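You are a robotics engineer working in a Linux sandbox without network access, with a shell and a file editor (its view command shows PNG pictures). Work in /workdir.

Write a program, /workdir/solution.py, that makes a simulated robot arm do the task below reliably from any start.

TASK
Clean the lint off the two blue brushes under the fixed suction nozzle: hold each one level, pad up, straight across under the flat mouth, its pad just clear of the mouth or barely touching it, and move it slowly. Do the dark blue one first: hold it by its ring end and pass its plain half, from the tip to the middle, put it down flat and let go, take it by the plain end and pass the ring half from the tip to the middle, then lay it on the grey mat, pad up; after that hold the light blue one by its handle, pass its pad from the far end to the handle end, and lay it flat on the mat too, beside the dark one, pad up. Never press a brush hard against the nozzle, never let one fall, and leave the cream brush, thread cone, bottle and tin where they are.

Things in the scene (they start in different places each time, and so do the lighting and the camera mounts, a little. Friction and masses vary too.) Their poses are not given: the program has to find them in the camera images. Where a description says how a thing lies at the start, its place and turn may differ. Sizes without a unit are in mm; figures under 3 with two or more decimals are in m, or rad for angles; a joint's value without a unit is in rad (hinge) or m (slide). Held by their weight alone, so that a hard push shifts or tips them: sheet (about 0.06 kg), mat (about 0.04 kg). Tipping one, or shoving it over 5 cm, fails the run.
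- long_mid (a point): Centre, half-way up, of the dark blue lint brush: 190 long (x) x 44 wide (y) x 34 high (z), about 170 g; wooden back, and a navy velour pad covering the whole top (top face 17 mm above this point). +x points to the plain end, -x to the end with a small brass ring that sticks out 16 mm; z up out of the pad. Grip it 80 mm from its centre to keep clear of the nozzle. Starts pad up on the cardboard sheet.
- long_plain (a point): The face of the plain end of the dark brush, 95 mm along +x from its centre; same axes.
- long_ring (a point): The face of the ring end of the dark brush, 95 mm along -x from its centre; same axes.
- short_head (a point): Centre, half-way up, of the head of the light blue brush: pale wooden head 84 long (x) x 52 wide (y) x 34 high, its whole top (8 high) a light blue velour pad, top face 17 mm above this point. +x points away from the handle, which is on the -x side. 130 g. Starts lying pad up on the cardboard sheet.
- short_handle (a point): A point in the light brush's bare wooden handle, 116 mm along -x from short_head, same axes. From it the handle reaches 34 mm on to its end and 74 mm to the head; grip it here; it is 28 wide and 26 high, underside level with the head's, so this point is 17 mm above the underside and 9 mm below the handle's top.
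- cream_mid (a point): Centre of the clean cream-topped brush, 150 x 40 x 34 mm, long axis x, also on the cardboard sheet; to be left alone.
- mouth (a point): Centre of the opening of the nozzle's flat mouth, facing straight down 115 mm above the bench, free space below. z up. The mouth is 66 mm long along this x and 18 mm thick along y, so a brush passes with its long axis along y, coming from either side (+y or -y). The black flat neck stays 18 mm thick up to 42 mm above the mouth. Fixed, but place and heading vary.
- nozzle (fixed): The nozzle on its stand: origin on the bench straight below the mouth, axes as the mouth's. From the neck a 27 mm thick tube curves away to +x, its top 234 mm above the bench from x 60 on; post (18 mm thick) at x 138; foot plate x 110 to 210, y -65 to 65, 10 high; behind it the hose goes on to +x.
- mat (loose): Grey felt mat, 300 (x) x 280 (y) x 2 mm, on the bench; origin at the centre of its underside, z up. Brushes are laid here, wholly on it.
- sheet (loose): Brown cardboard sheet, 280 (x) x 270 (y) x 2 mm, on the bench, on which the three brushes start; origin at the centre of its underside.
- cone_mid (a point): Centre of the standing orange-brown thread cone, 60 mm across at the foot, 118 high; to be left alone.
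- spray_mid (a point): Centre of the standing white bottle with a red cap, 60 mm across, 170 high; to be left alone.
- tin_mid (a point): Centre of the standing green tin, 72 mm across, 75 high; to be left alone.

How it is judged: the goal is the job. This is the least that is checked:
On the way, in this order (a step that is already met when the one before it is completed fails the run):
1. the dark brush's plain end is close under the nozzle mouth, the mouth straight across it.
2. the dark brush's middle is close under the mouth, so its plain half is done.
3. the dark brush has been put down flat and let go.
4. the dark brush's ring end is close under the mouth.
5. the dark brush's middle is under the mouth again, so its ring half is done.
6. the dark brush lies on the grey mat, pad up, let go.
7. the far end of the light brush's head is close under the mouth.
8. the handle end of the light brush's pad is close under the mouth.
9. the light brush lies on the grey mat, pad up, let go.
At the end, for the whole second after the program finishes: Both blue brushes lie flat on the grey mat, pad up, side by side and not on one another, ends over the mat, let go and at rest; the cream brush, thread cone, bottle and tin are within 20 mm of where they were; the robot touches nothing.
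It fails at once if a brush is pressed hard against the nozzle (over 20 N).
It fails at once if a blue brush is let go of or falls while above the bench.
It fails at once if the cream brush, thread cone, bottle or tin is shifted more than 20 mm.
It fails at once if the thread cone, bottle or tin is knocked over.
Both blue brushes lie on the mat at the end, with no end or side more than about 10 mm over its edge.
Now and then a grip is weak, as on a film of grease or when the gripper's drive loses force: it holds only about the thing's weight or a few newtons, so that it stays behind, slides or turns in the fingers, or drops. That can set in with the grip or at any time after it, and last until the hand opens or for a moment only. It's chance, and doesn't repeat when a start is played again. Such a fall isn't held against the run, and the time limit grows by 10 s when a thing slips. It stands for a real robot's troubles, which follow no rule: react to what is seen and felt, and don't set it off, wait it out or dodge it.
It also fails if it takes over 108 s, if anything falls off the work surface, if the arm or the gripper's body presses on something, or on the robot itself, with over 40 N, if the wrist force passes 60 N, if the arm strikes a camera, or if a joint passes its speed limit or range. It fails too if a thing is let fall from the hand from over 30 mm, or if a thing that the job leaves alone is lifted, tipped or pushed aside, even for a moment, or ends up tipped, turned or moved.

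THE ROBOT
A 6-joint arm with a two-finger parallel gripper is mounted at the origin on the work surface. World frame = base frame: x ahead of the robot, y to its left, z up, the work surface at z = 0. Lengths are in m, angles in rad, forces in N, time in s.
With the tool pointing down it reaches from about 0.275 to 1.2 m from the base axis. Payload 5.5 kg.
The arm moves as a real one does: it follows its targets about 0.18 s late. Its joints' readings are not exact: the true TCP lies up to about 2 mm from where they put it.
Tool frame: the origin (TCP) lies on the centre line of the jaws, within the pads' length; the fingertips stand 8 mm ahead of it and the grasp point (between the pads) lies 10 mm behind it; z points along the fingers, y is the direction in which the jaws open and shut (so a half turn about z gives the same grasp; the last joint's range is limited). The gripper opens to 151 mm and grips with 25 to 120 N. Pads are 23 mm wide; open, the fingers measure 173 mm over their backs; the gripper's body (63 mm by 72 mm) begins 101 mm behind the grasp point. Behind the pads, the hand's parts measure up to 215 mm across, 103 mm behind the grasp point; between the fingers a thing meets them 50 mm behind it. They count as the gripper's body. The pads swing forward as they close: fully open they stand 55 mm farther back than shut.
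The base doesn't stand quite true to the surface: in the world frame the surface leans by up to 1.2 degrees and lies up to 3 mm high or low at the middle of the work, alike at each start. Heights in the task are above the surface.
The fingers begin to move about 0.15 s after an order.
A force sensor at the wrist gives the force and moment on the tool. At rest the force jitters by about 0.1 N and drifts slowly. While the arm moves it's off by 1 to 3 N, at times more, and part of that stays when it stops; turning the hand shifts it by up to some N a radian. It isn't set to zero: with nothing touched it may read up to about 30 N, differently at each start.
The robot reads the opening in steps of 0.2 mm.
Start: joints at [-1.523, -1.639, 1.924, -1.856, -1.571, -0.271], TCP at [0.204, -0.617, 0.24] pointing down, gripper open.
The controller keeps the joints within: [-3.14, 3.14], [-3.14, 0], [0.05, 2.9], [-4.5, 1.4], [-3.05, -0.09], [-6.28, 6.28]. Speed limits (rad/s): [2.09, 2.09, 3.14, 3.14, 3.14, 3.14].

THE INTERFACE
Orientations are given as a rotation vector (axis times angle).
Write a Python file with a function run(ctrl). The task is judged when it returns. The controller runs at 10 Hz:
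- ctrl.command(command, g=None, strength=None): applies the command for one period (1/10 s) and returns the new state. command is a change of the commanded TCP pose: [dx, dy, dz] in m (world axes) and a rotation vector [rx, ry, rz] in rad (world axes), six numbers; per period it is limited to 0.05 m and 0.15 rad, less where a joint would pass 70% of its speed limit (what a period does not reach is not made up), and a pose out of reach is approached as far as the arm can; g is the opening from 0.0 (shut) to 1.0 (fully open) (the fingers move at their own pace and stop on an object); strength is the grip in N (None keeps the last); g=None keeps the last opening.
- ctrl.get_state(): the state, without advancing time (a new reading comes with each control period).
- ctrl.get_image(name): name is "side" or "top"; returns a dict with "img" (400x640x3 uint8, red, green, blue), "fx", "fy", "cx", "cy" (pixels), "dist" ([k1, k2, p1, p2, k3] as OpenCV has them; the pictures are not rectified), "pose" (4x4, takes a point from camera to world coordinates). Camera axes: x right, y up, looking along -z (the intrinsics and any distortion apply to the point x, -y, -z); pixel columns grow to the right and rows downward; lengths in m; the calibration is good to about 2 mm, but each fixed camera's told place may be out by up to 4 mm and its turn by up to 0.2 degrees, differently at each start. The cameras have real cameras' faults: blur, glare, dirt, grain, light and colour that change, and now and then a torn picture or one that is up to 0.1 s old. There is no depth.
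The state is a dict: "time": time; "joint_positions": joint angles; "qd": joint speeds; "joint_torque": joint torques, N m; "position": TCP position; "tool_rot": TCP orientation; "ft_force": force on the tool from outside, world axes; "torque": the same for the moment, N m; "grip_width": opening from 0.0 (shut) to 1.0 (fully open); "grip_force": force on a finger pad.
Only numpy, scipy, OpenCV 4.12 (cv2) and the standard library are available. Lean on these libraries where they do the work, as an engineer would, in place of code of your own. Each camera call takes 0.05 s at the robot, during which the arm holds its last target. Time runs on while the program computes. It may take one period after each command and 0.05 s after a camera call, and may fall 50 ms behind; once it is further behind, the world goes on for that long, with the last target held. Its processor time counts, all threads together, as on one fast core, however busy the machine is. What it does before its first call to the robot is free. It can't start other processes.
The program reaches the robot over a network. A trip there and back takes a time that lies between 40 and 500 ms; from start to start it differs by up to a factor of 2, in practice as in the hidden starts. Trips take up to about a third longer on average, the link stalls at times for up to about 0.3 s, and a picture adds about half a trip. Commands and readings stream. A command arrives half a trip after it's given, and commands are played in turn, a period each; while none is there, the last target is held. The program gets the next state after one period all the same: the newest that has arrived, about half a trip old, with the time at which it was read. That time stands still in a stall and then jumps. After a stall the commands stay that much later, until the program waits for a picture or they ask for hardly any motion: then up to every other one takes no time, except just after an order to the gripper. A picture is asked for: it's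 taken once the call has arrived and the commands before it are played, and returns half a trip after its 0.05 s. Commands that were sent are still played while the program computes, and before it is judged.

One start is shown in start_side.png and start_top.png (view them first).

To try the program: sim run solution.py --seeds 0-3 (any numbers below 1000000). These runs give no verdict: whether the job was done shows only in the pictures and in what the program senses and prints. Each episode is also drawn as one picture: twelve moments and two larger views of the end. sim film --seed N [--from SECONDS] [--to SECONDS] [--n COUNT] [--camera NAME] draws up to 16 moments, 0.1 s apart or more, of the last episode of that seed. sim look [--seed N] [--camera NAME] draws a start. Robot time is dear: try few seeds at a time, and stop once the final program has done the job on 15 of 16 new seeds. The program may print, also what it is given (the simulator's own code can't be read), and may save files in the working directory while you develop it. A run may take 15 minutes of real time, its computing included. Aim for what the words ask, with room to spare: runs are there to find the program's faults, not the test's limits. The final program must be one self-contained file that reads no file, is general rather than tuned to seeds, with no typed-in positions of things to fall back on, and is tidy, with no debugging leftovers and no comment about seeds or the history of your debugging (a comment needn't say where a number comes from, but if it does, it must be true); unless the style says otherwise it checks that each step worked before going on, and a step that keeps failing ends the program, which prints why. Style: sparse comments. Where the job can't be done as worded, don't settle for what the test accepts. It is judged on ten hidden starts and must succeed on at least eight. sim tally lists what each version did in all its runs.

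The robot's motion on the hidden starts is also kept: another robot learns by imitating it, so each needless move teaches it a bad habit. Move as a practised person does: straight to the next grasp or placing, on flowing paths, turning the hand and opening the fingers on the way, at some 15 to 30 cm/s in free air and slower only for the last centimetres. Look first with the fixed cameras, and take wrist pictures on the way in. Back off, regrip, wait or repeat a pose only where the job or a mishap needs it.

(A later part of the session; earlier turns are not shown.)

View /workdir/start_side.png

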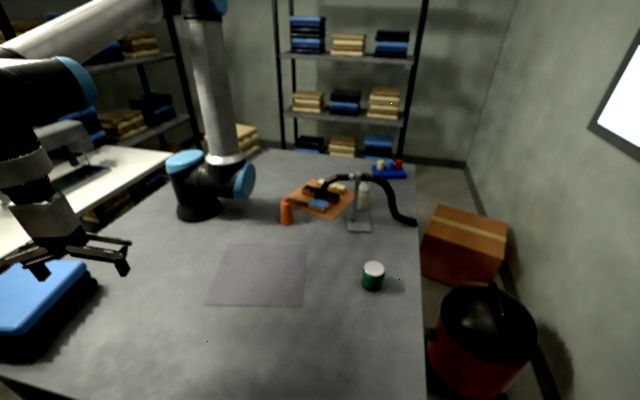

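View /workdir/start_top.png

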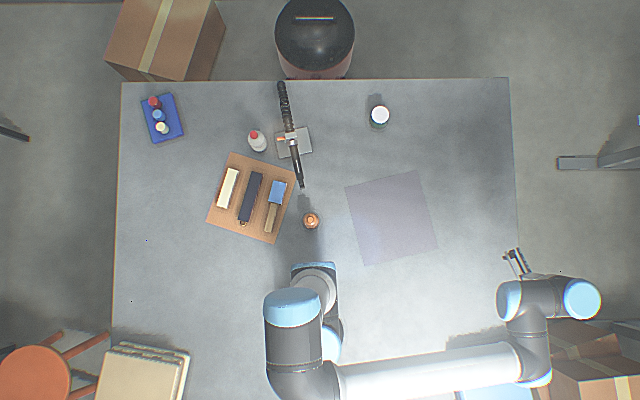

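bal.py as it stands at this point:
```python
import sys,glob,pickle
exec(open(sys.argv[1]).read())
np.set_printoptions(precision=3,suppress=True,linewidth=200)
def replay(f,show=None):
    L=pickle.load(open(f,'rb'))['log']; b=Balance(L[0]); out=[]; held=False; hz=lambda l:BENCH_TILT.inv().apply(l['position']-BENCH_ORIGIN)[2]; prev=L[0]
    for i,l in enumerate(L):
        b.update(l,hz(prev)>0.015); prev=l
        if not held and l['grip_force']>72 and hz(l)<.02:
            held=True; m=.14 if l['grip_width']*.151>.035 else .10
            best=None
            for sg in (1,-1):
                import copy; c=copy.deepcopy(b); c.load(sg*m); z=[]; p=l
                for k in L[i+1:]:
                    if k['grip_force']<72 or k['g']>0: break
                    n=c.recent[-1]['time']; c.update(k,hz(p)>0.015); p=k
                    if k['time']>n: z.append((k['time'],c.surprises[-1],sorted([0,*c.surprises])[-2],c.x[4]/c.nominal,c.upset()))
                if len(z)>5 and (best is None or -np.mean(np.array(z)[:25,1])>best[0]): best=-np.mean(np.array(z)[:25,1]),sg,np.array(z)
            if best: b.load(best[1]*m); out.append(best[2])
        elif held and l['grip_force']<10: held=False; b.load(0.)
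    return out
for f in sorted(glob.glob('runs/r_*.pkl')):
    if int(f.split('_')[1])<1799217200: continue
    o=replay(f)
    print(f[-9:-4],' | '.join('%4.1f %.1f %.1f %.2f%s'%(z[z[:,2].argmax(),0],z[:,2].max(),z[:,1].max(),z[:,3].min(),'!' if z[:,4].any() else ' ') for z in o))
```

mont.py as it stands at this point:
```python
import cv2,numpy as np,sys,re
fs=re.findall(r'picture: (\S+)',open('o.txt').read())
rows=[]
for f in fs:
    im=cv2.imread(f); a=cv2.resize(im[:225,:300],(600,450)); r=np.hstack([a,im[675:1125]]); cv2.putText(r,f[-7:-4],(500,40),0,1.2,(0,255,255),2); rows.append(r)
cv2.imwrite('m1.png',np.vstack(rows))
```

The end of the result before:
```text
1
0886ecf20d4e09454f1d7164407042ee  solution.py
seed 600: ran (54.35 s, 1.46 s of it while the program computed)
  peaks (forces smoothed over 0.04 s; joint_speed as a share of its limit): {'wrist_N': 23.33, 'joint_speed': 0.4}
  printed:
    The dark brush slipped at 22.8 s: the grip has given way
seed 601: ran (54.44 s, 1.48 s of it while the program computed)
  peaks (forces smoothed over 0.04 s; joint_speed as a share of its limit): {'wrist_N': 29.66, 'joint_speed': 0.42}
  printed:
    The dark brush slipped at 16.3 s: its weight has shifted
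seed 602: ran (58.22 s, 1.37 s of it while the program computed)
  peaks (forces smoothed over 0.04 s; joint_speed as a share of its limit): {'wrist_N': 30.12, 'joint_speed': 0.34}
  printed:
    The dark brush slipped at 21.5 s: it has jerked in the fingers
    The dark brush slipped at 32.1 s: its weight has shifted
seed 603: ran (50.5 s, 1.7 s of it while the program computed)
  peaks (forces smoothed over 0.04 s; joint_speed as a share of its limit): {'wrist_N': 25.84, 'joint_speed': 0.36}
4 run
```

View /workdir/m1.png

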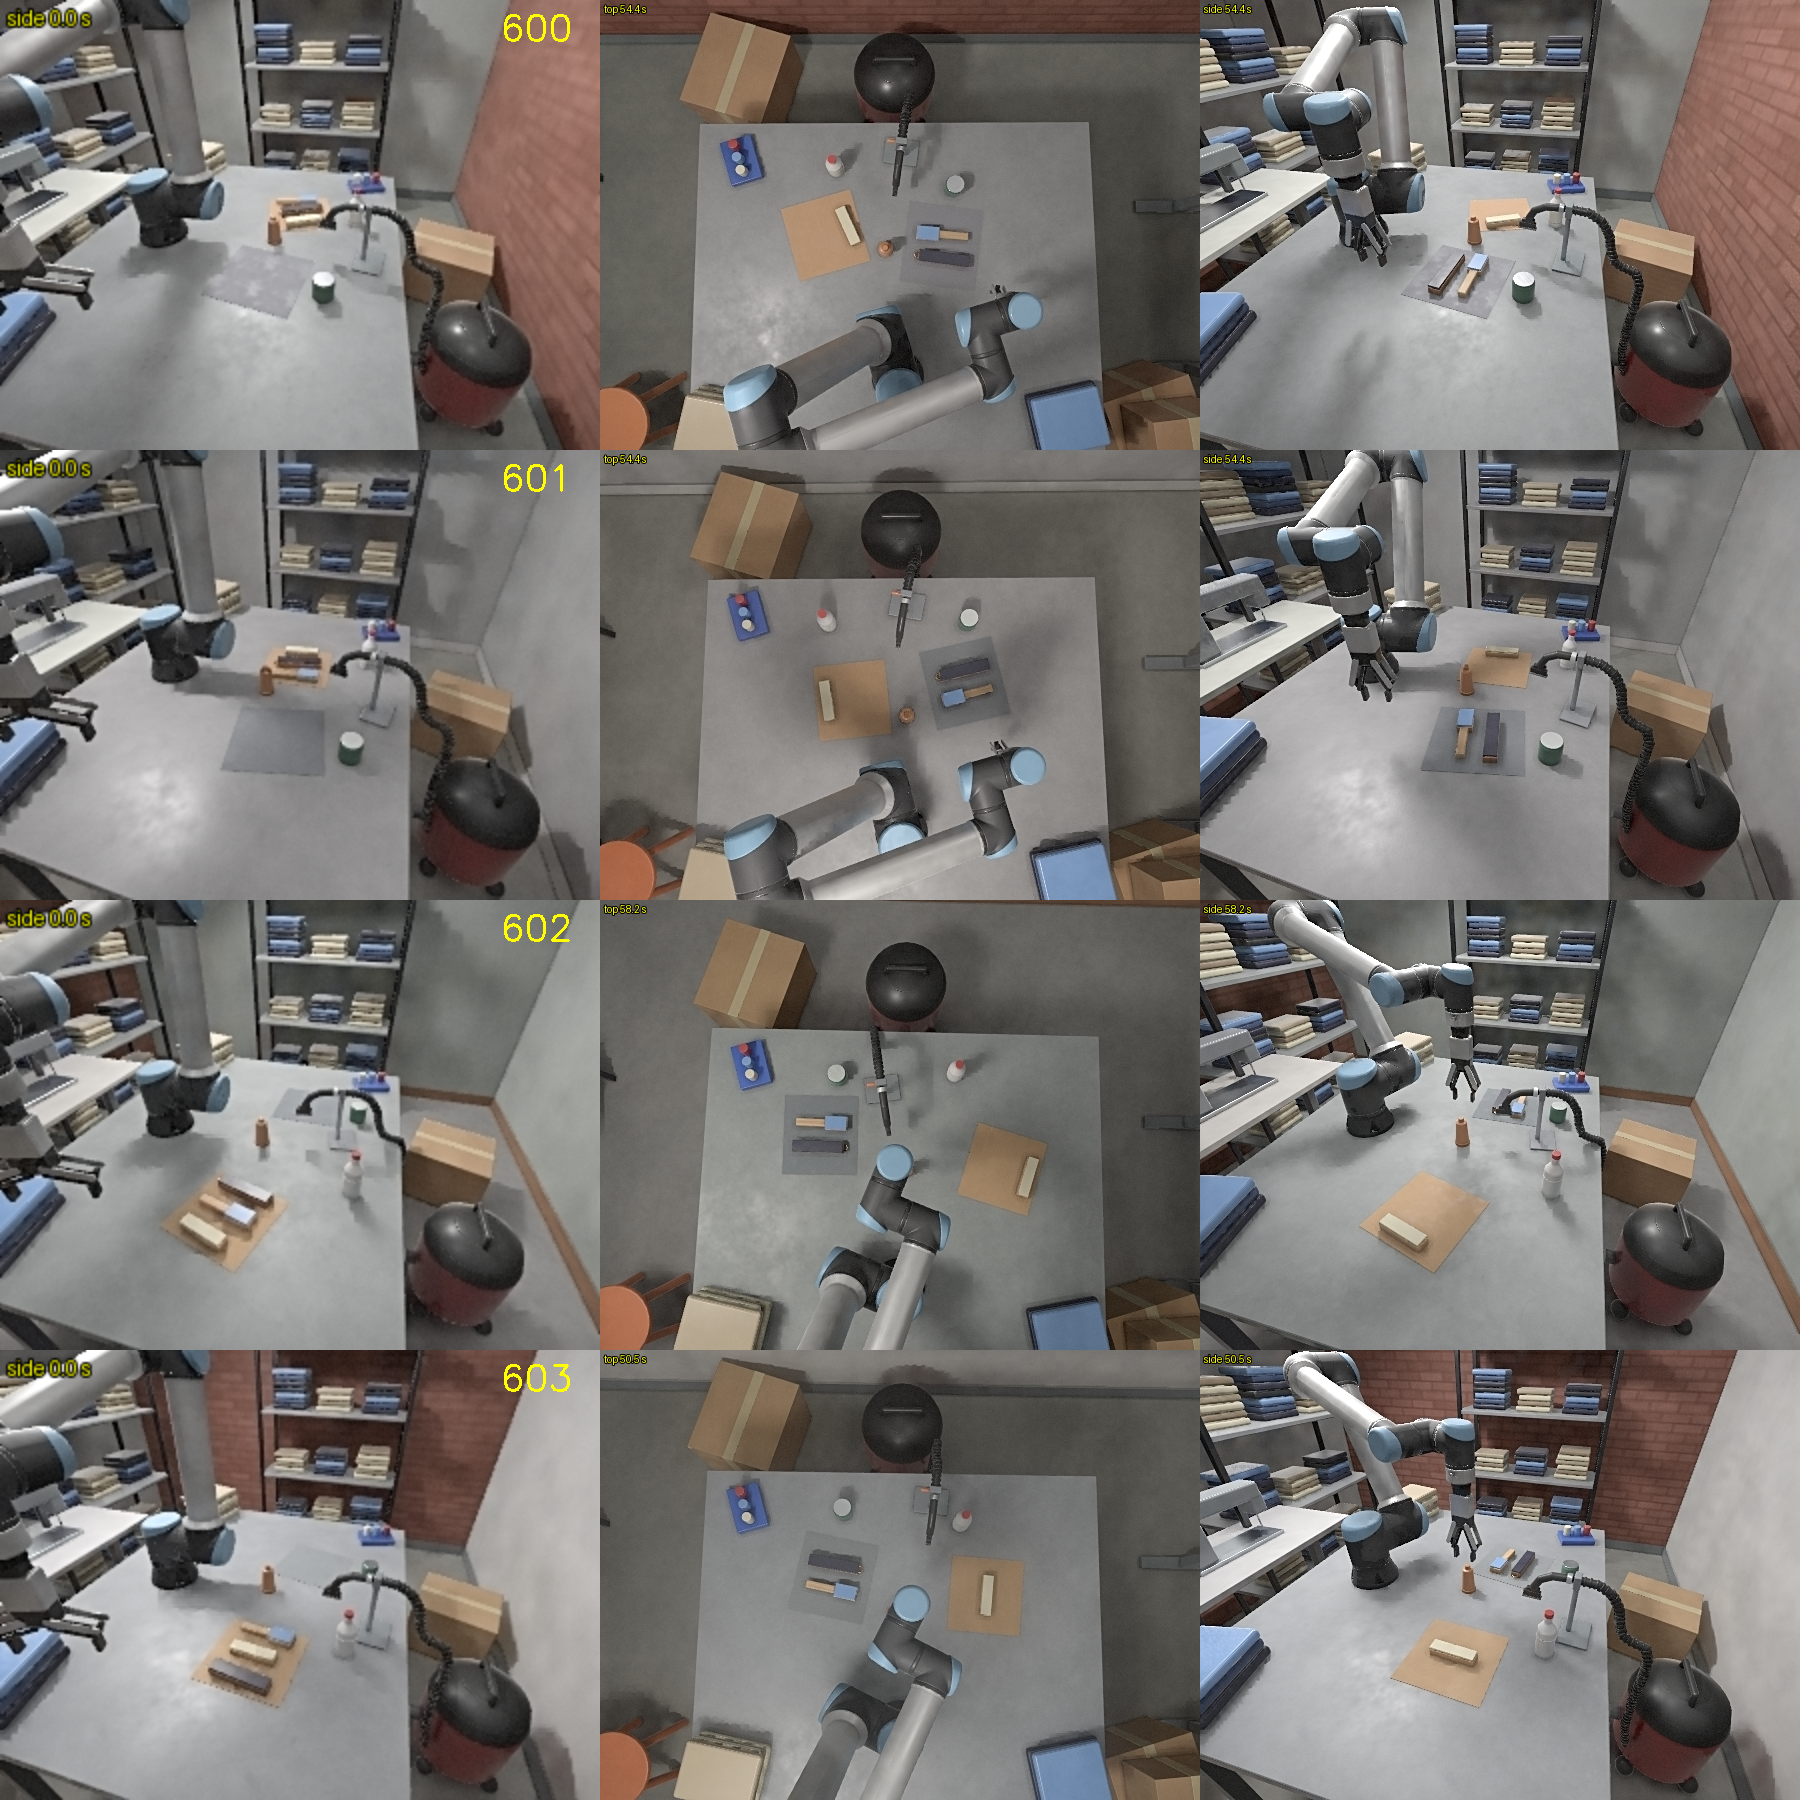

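```bash
cd /workdir; cat solution.py harness.py > dev2.py; cat >> dev2.py <<'E'

def _r(self):
    self.clean(self.dark, -DARK_GRIP, self.regrip_spot)
    if self.scene.mat[1]>0: self.clean(self.dark, DARK_GRIP, self.final_spot)
Job.run=_r
E
sim run dev2.py --seeds 601-602 | grep -v drawn;  sed -i 's/1799217200/1799221400/' bal.py; python3 bal.py solution.py
```

```text
seed 601: ran (20.94 s, 1.2 s of it while the program computed)
  peaks (forces smoothed over 0.04 s; joint_speed as a share of its limit): {'wrist_N': 29.64, 'joint_speed': 0.42}
  printed:
    log /workdir/runs/r_1799221625_14569.pkl
seed 602: ran (31.58 s, 0.98 s of it while the program computed)
  peaks (forces smoothed over 0.04 s; joint_speed as a share of its limit): {'wrist_N': 30.75, 'joint_speed': 0.34}
  printed:
    log /workdir/runs/r_1799221625_14571.pkl
2 run
14569 18.8 1.0 1.4 0.85 
14571  9.1 1.3 1.5 0.84  | 25.2 1.3 1.4 0.83
```

```bash
cd /workdir; sim run solution.py --seeds 604-607 | tee o.txt | grep -v drawn; python3 mont.py
```

View /workdir/m1.png

```text
seed 604: ran (53.56 s, 1.43 s of it while the program computed)
  peaks (forces smoothed over 0.04 s; joint_speed as a share of its limit): {'wrist_N': 28.57, 'joint_speed': 0.42}
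seed 605: ran (52.0 s, 1.41 s of it while the program computed)
  peaks (forces smoothed over 0.04 s; joint_speed as a share of its limit): {'wrist_N': 26.47, 'joint_speed': 0.37}
seed 606: ran (53.93 s, 1.54 s of it while the program computed)
  peaks (forces smoothed over 0.04 s; joint_speed as a share of its limit): {'wrist_N': 25.31, 'joint_speed': 0.38}
seed 607: ran (54.78 s, 1.17 s of it while the program computed)
  peaks (forces smoothed over 0.04 s; joint_speed as a share of its limit): {'wrist_N': 25.47, 'joint_speed': 0.39}
  printed:
    The dark brush slipped at 22.9 s: the grip has given way
4 run
```

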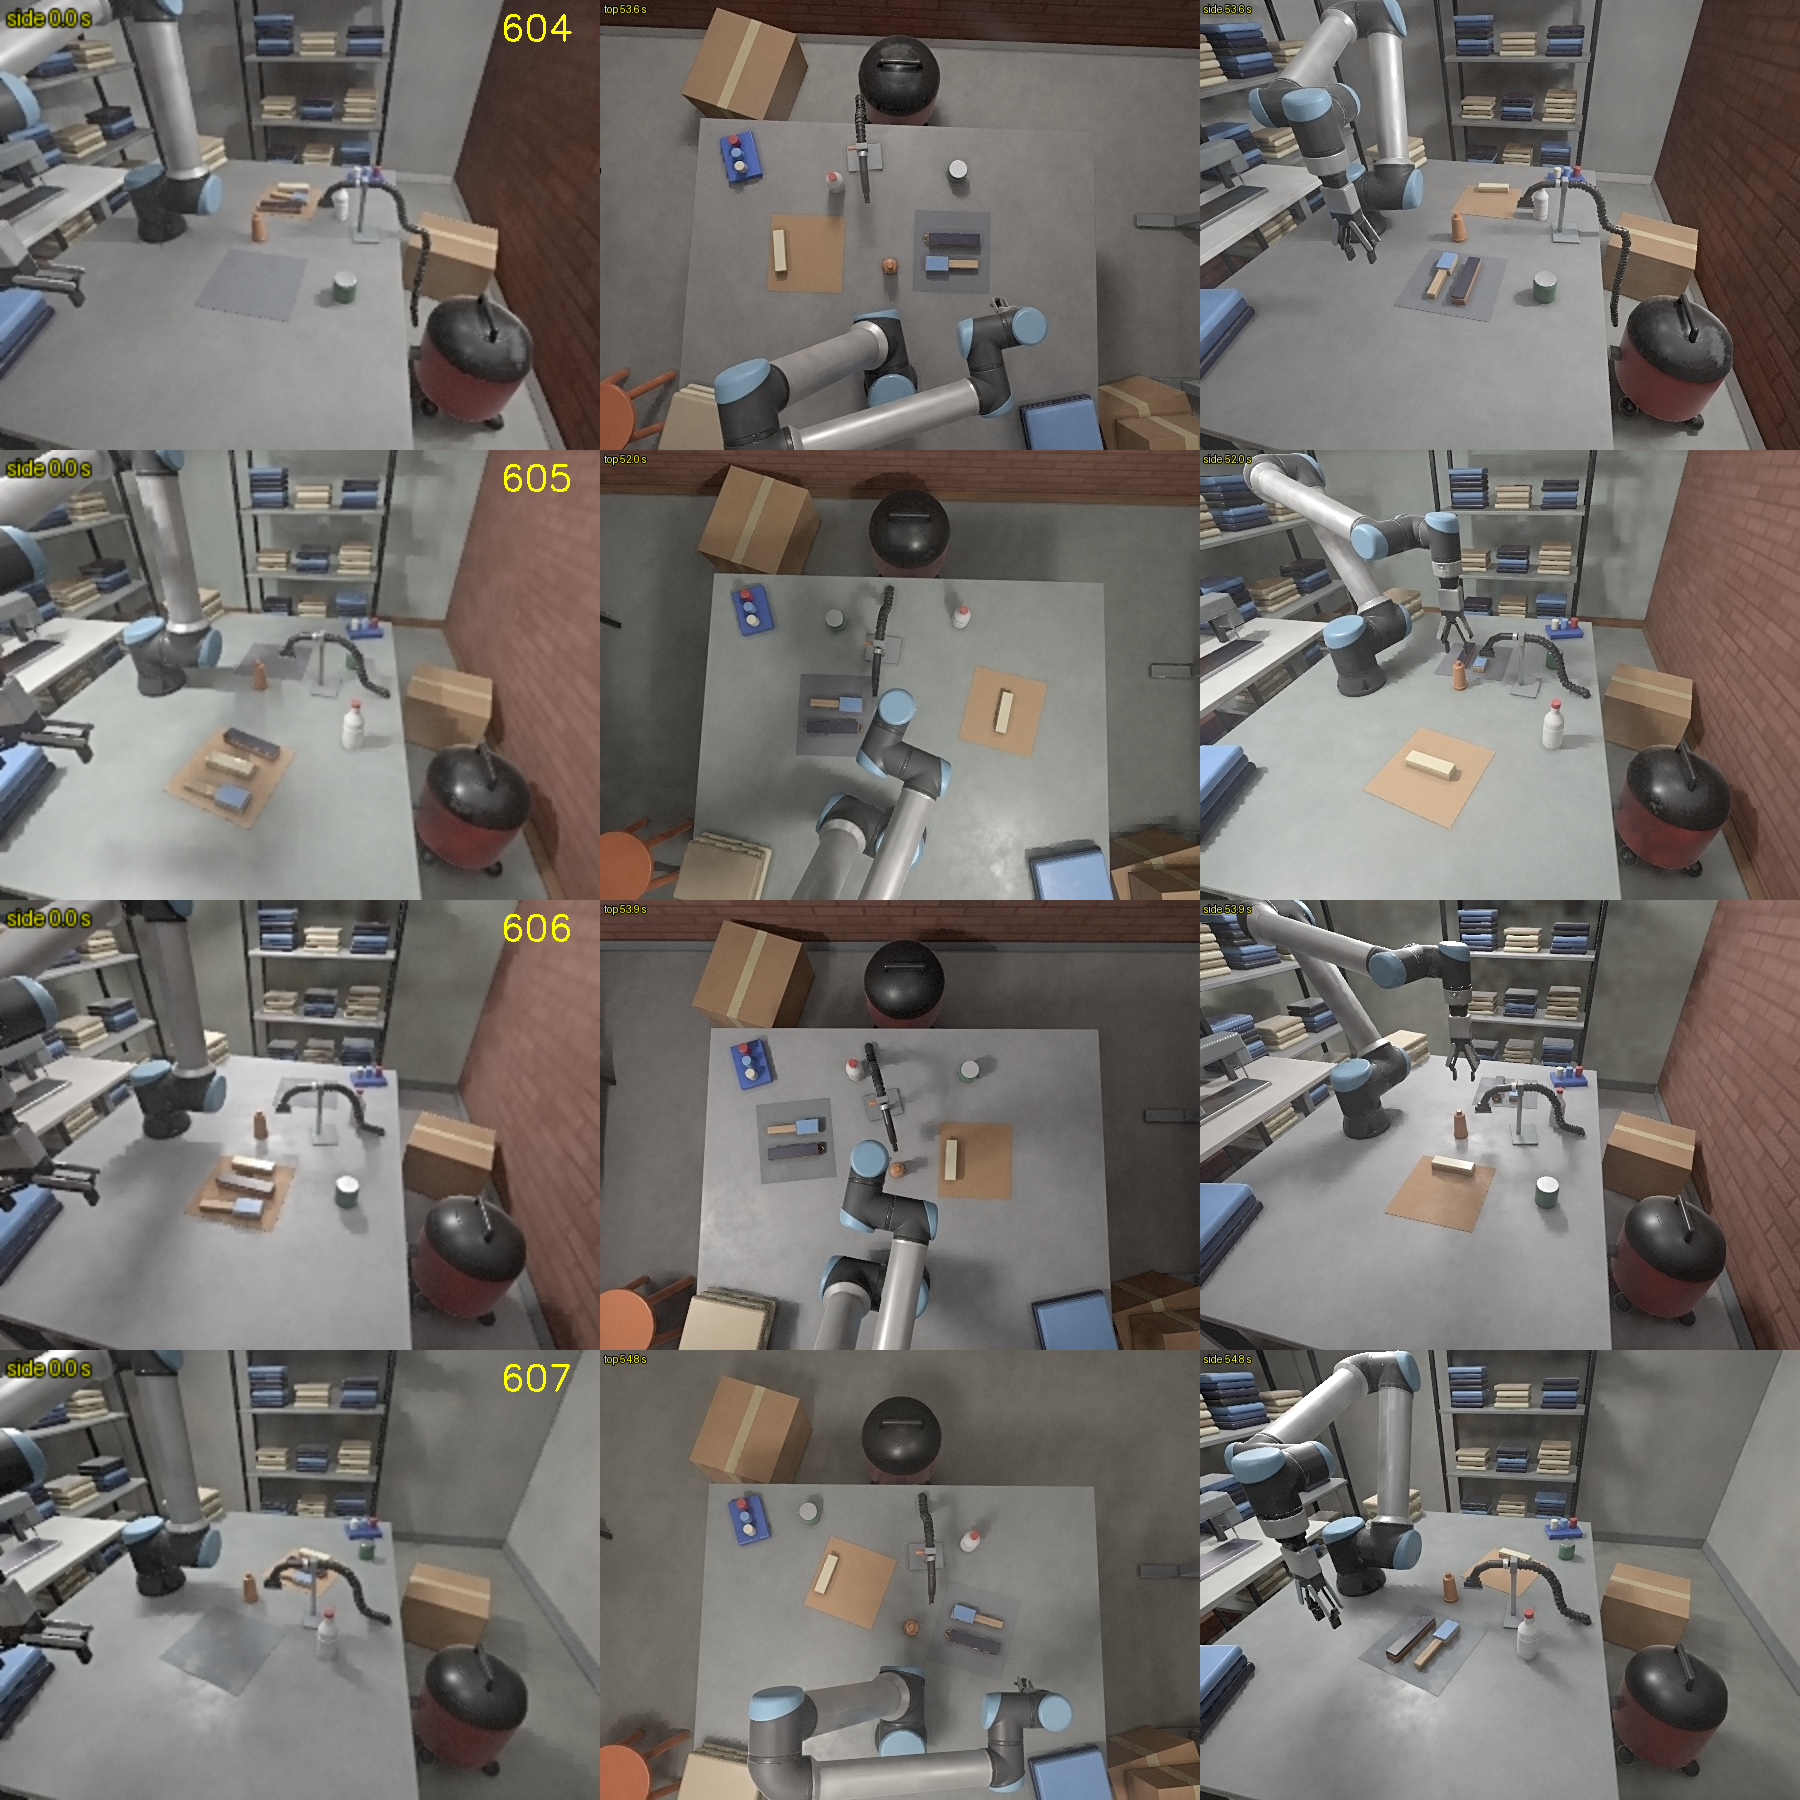

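```bash
cd /workdir; sim run solution.py --seeds 608-611 | tee o.txt | grep -v drawn; python3 mont.py
```

View /workdir/m1.png

```text
seed 608: ran (53.33 s, 1.58 s of it while the program computed)
  peaks (forces smoothed over 0.04 s; joint_speed as a share of its limit): {'wrist_N': 25.74, 'joint_speed': 0.36}
  printed:
    The dark brush slipped at 6.4 s: the grip has given way
seed 609: ran (54.68 s, 1.44 s of it while the program computed)
  peaks (forces smoothed over 0.04 s; joint_speed as a share of its limit): {'wrist_N': 24.9, 'joint_speed': 0.44}
seed 610: ran (54.88 s, 1.57 s of it while the program computed)
  peaks (forces smoothed over 0.04 s; joint_speed as a share of its limit): {'wrist_N': 22.48, 'joint_speed': 0.42}
  printed:
    To clear a thing in the way, the dark brush passes 0 mm off centre and 2 degrees off square
    The dark brush slipped at 7.5 s: the grip has given way
    To clear a thing in the way, the dark brush passes 0 mm off centre and 2 degrees off square
seed 611: ran (53.33 s, 1.43 s of it while the program computed)
  peaks (forces smoothed over 0.04 s; joint_speed as a share of its limit): {'wrist_N': 22.64, 'joint_speed': 0.44}
4 run
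```

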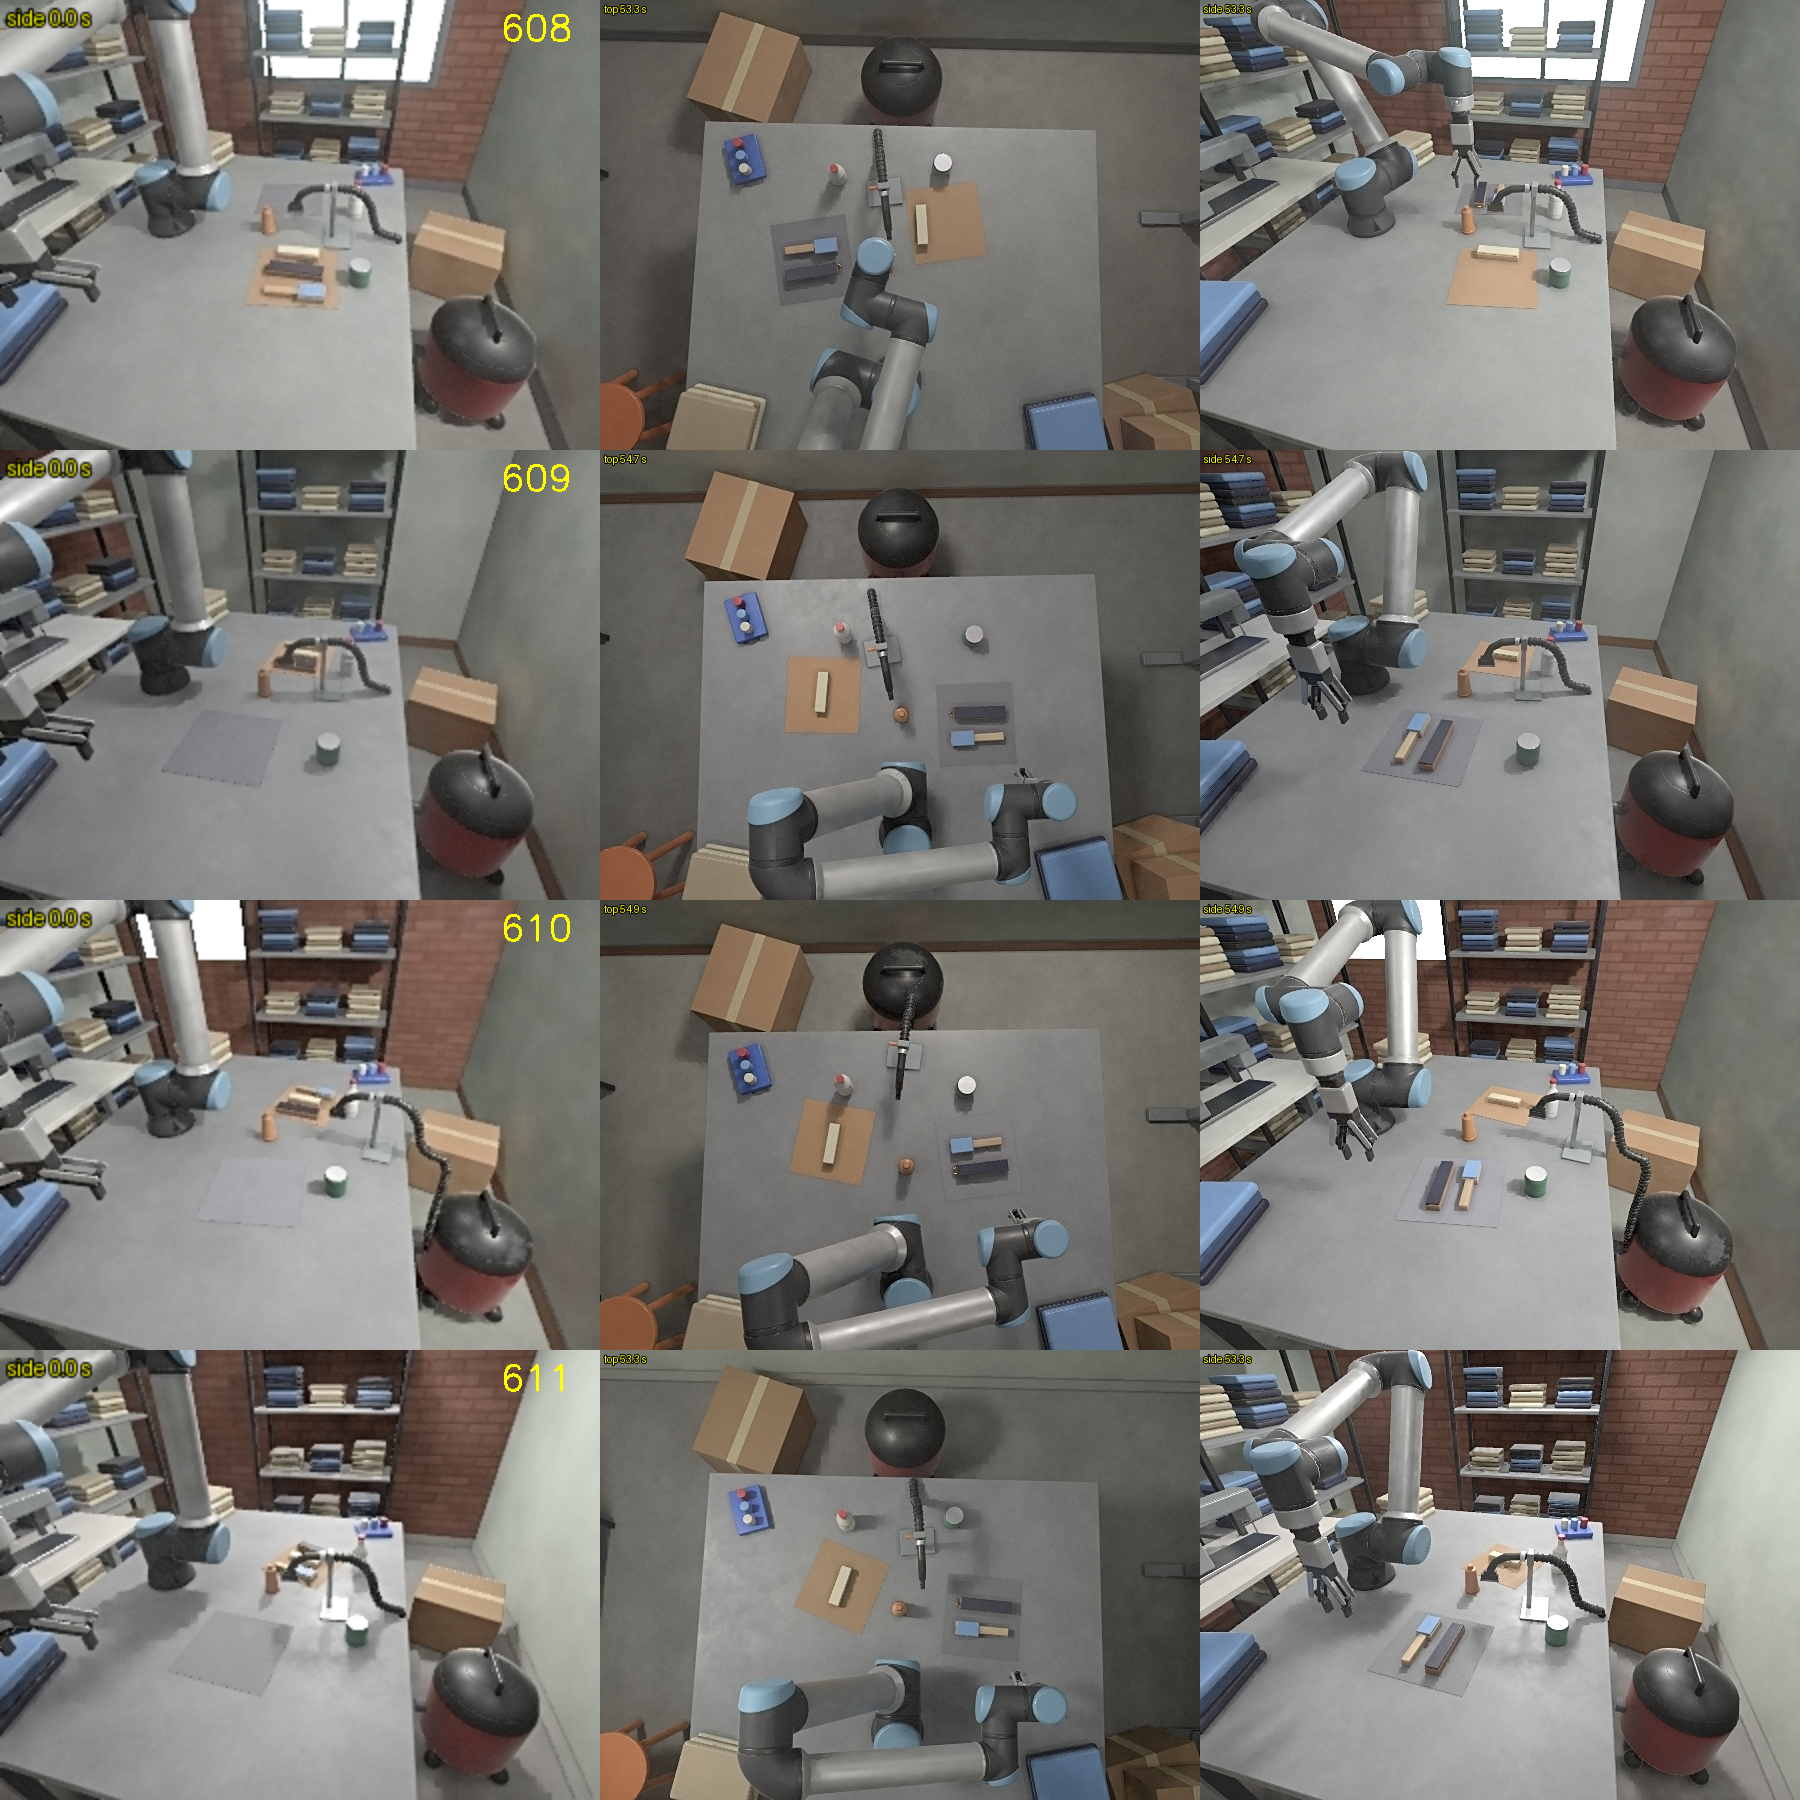

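```bash
cd /workdir; sim run solution.py --seeds 612-615 | tee o.txt | grep -v drawn; python3 mont.py; md5sum solution.py; sim tally | tail -40; grep -n '#' solution.py; grep -nE 'open\(|pickle|seed|import' solution.py
```

View /workdir/m1.png

```text
seed 612: ran (55.07 s, 1.42 s of it while the program computed)
  peaks (forces smoothed over 0.04 s; joint_speed as a share of its limit): {'wrist_N': 23.67, 'joint_speed': 0.37}
  printed:
    The dark brush slipped at 20.3 s: the grip has given way
seed 613: ran (52.67 s, 1.43 s of it while the program computed)
  peaks (forces smoothed over 0.04 s; joint_speed as a share of its limit): {'wrist_N': 29.72, 'joint_speed': 0.35}
  printed:
    The camera can't confirm that the dark brush lies on the mat
seed 614: ran (50.81 s, 1.34 s of it while the program computed)
  peaks (forces smoothed over 0.04 s; joint_speed as a share of its limit): {'wrist_N': 30.3, 'joint_speed': 0.38}
  printed:
    The dark brush slipped at 5.2 s: the grip has given way
seed 615: ran (52.57 s, 1.4 s of it while the program computed)
  peaks (forces smoothed over 0.04 s; joint_speed as a share of its limit): {'wrist_N': 23.71, 'joint_speed': 0.41}
4 run
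0886ecf20d4e09454f1d7164407042ee  solution.py
versions 1-9: 41 runs
version 10, dev.py: 8 runs, on seeds 100-107; peak wrist force 29 N, highest fall 3 mm, largest shift of a thing to be left alone 12 mm
version 11, dev.py: 3 runs, on seeds 105,219,228; peak wrist force 27 N, highest fall 0 mm, largest shift of a thing to be left alone 2 mm
version 12, solution.py: 8 runs, on seeds 300-307; peak wrist force 68 N, highest fall 0 mm, largest shift of a thing to be left alone 1 mm
version 13, dev2.py: 1 runs, on seeds 307; peak wrist force 30 N, highest fall 0 mm, largest shift of a thing to be left alone 1 mm
version 14, dev.py: 2 runs, on seeds 304-305; peak wrist force 25 N, highest fall 0 mm, largest shift of a thing to be left alone 0 mm
version 15, solution.py: 12 runs, on seeds 400-411; peak wrist force 31 N, highest fall 0 mm, largest shift of a thing to be left alone 2 mm
version 16, dev2.py: 1 runs, on seeds 405; peak wrist force 24 N, highest fall 0 mm, largest shift of a thing to be left alone 0 mm
version 17, dev2.py: 1 runs, on seeds 408; peak wrist force 0 N, highest fall 0 mm, largest shift of a thing to be left alone 0 mm
version 18, solution.py: 4 runs, on seeds 30,500-502; peak wrist force 63 N, highest fall 0 mm, largest shift of a thing to be left alone 1 mm
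version 19, dev2.py: 1 runs, on seeds 501; peak wrist force 26 N, highest fall 0 mm, largest shift of a thing to be left alone 2 mm
version 20, solution.py as it stands: 16 runs, on seeds 600-615; peak wrist force 30 N, highest fall 0 mm, largest shift of a thing to be left alone 1 mm
version 21, dev2.py: 2 runs, on seeds 601-602; peak wrist force 31 N, highest fall 0 mm, largest shift of a thing to be left alone 0 mm
14:# The bench in the world frame, measured by touch. All poses below are in the bench's frame.
29:SINK = 0.0012  # the closing pads carry a brush down by about this much
70:# ---------------------------------------------------------------- vision
504:# ---------------------------------------------------------------- planning
505:# A hand pose is (x, y, height of the TCP, heading of the tool's x axis), with the tool pointing down.
510:# Neck, tube, stand and hose as upright cylinders (x, radius, z from, to) in the nozzle's frame.
697:# ---------------------------------------------------------------- robot
737:        # Uneven readings mean a stall of the link, which shakes the arm for some periods.
820:# ---------------------------------------------------------------- the job
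822:# Ways out from under the mouth: metres back along the brush, metres off the nozzle's front, share of the dip.
1085:            # It may have sunk in the fingers: near the bench they pinch so lightly that it can slide back.
1127:            # The readings lag: the fingertips may yet slide off its top.
1168:                # The readings lag, so the pass only counts some periods after its end.
2:from collections import deque
3:from dataclasses import dataclass
5:import cv2
6:import numpy as np
7:from scipy.interpolate import BSpline
8:from scipy.ndimage import gaussian_filter1d, map_coordinates
9:from scipy.optimize import minimize
10:from scipy.spatial.transform import Rotation
```

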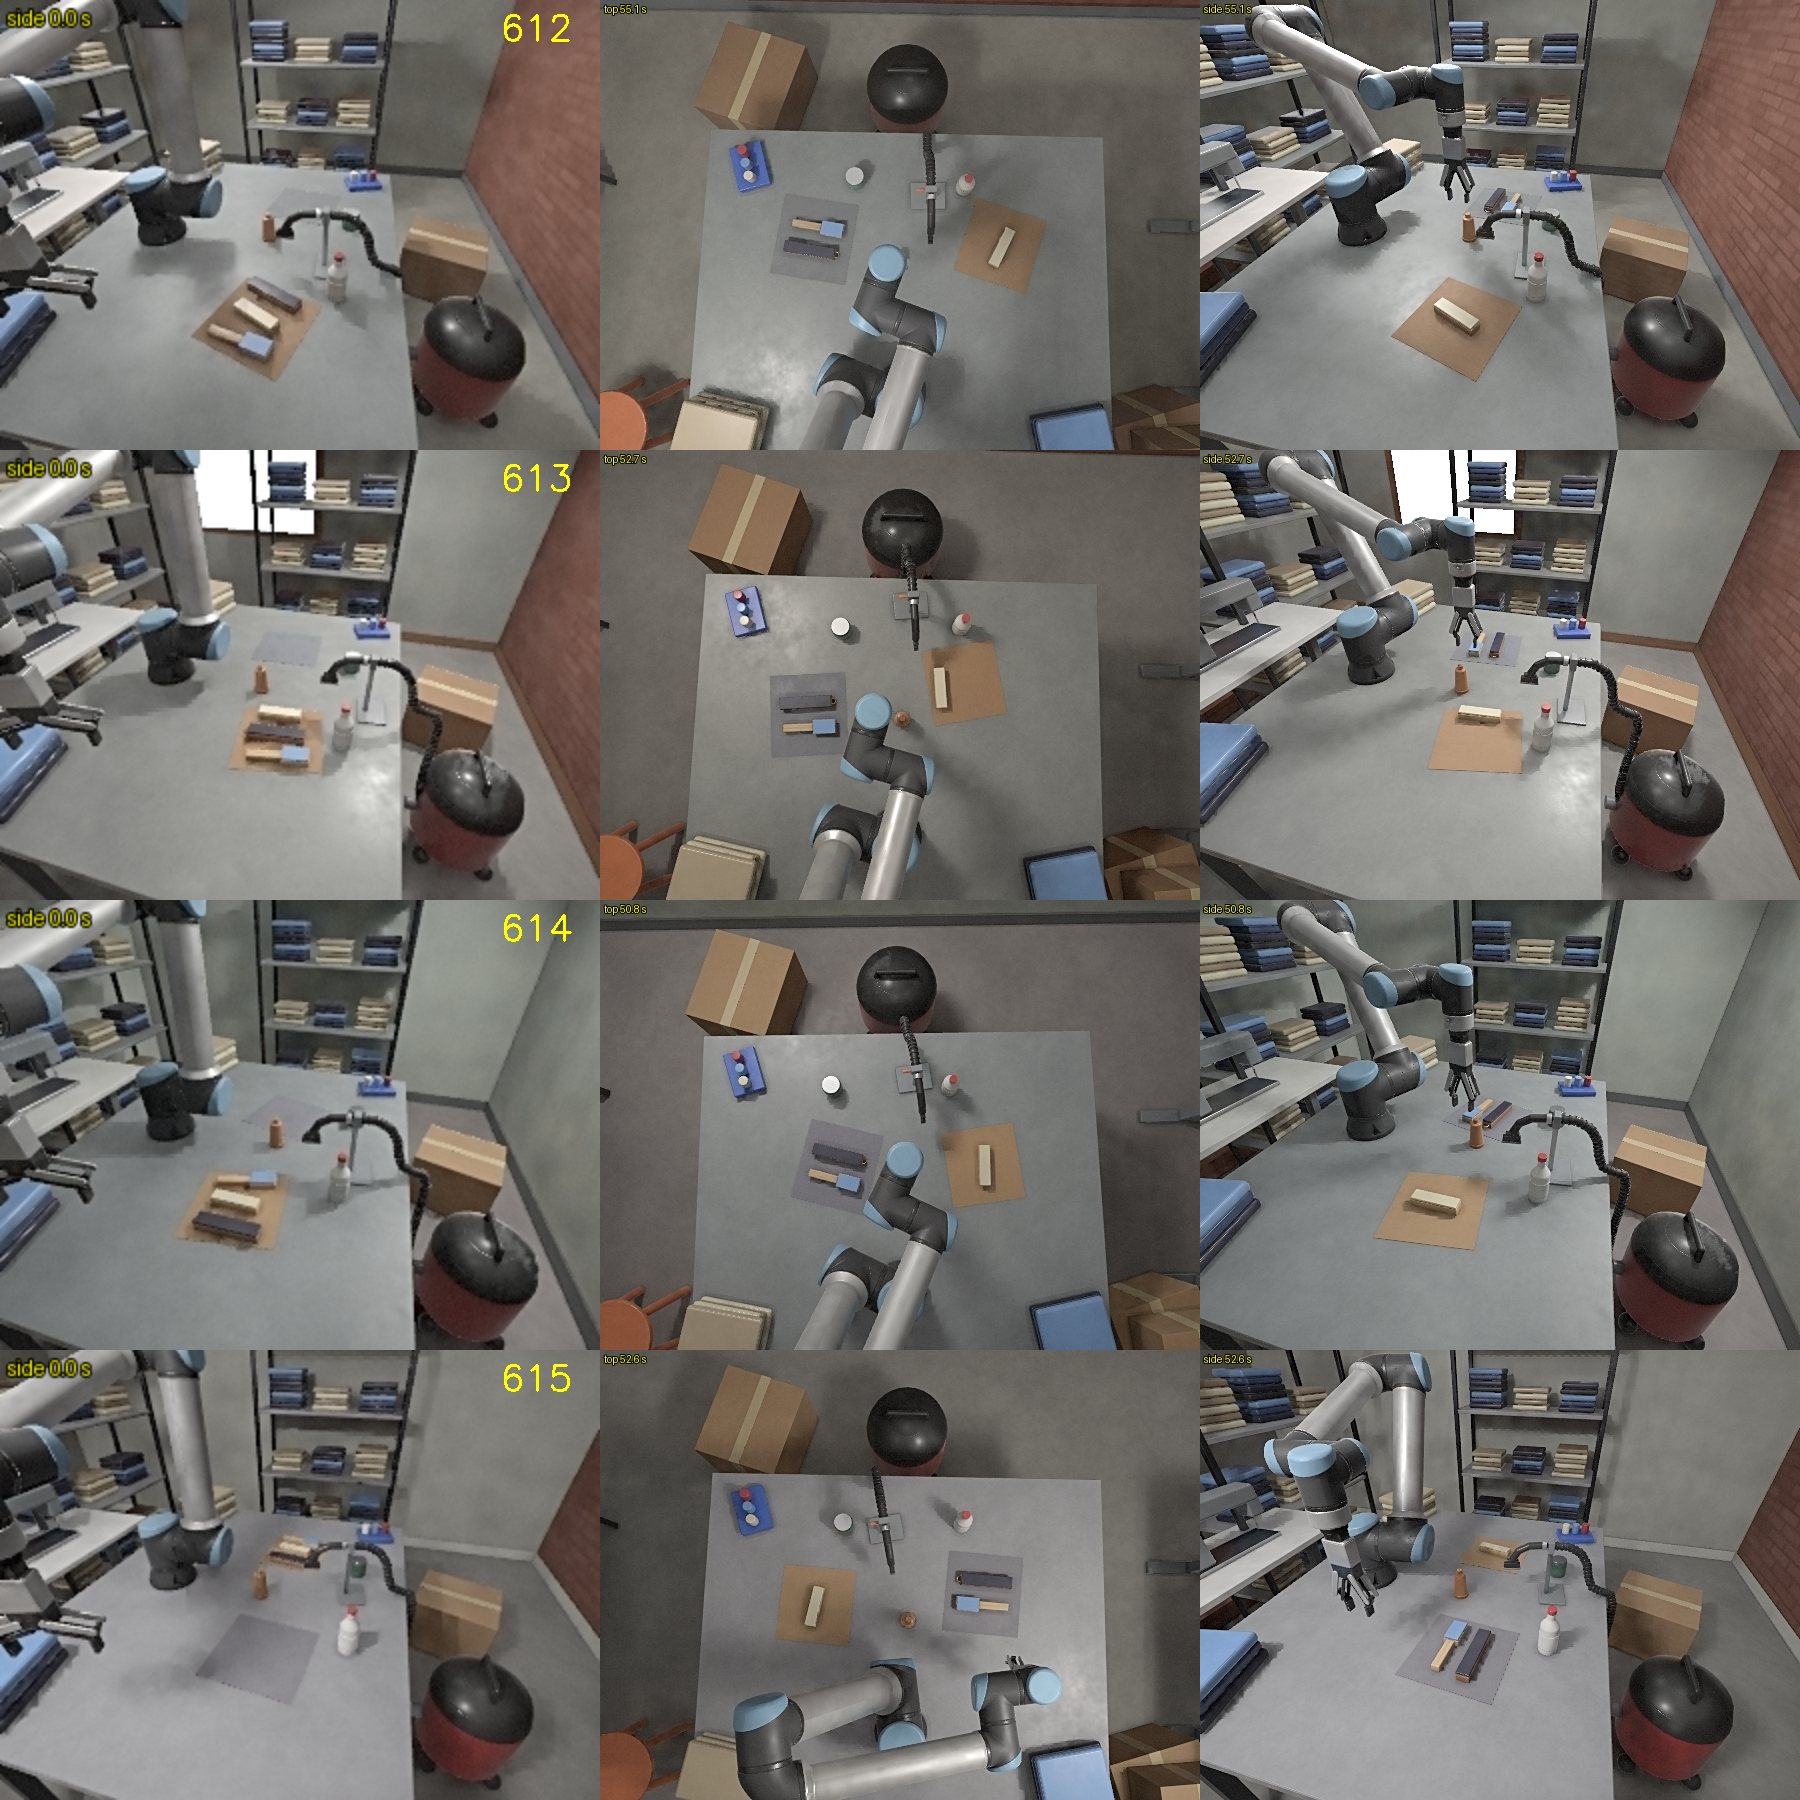

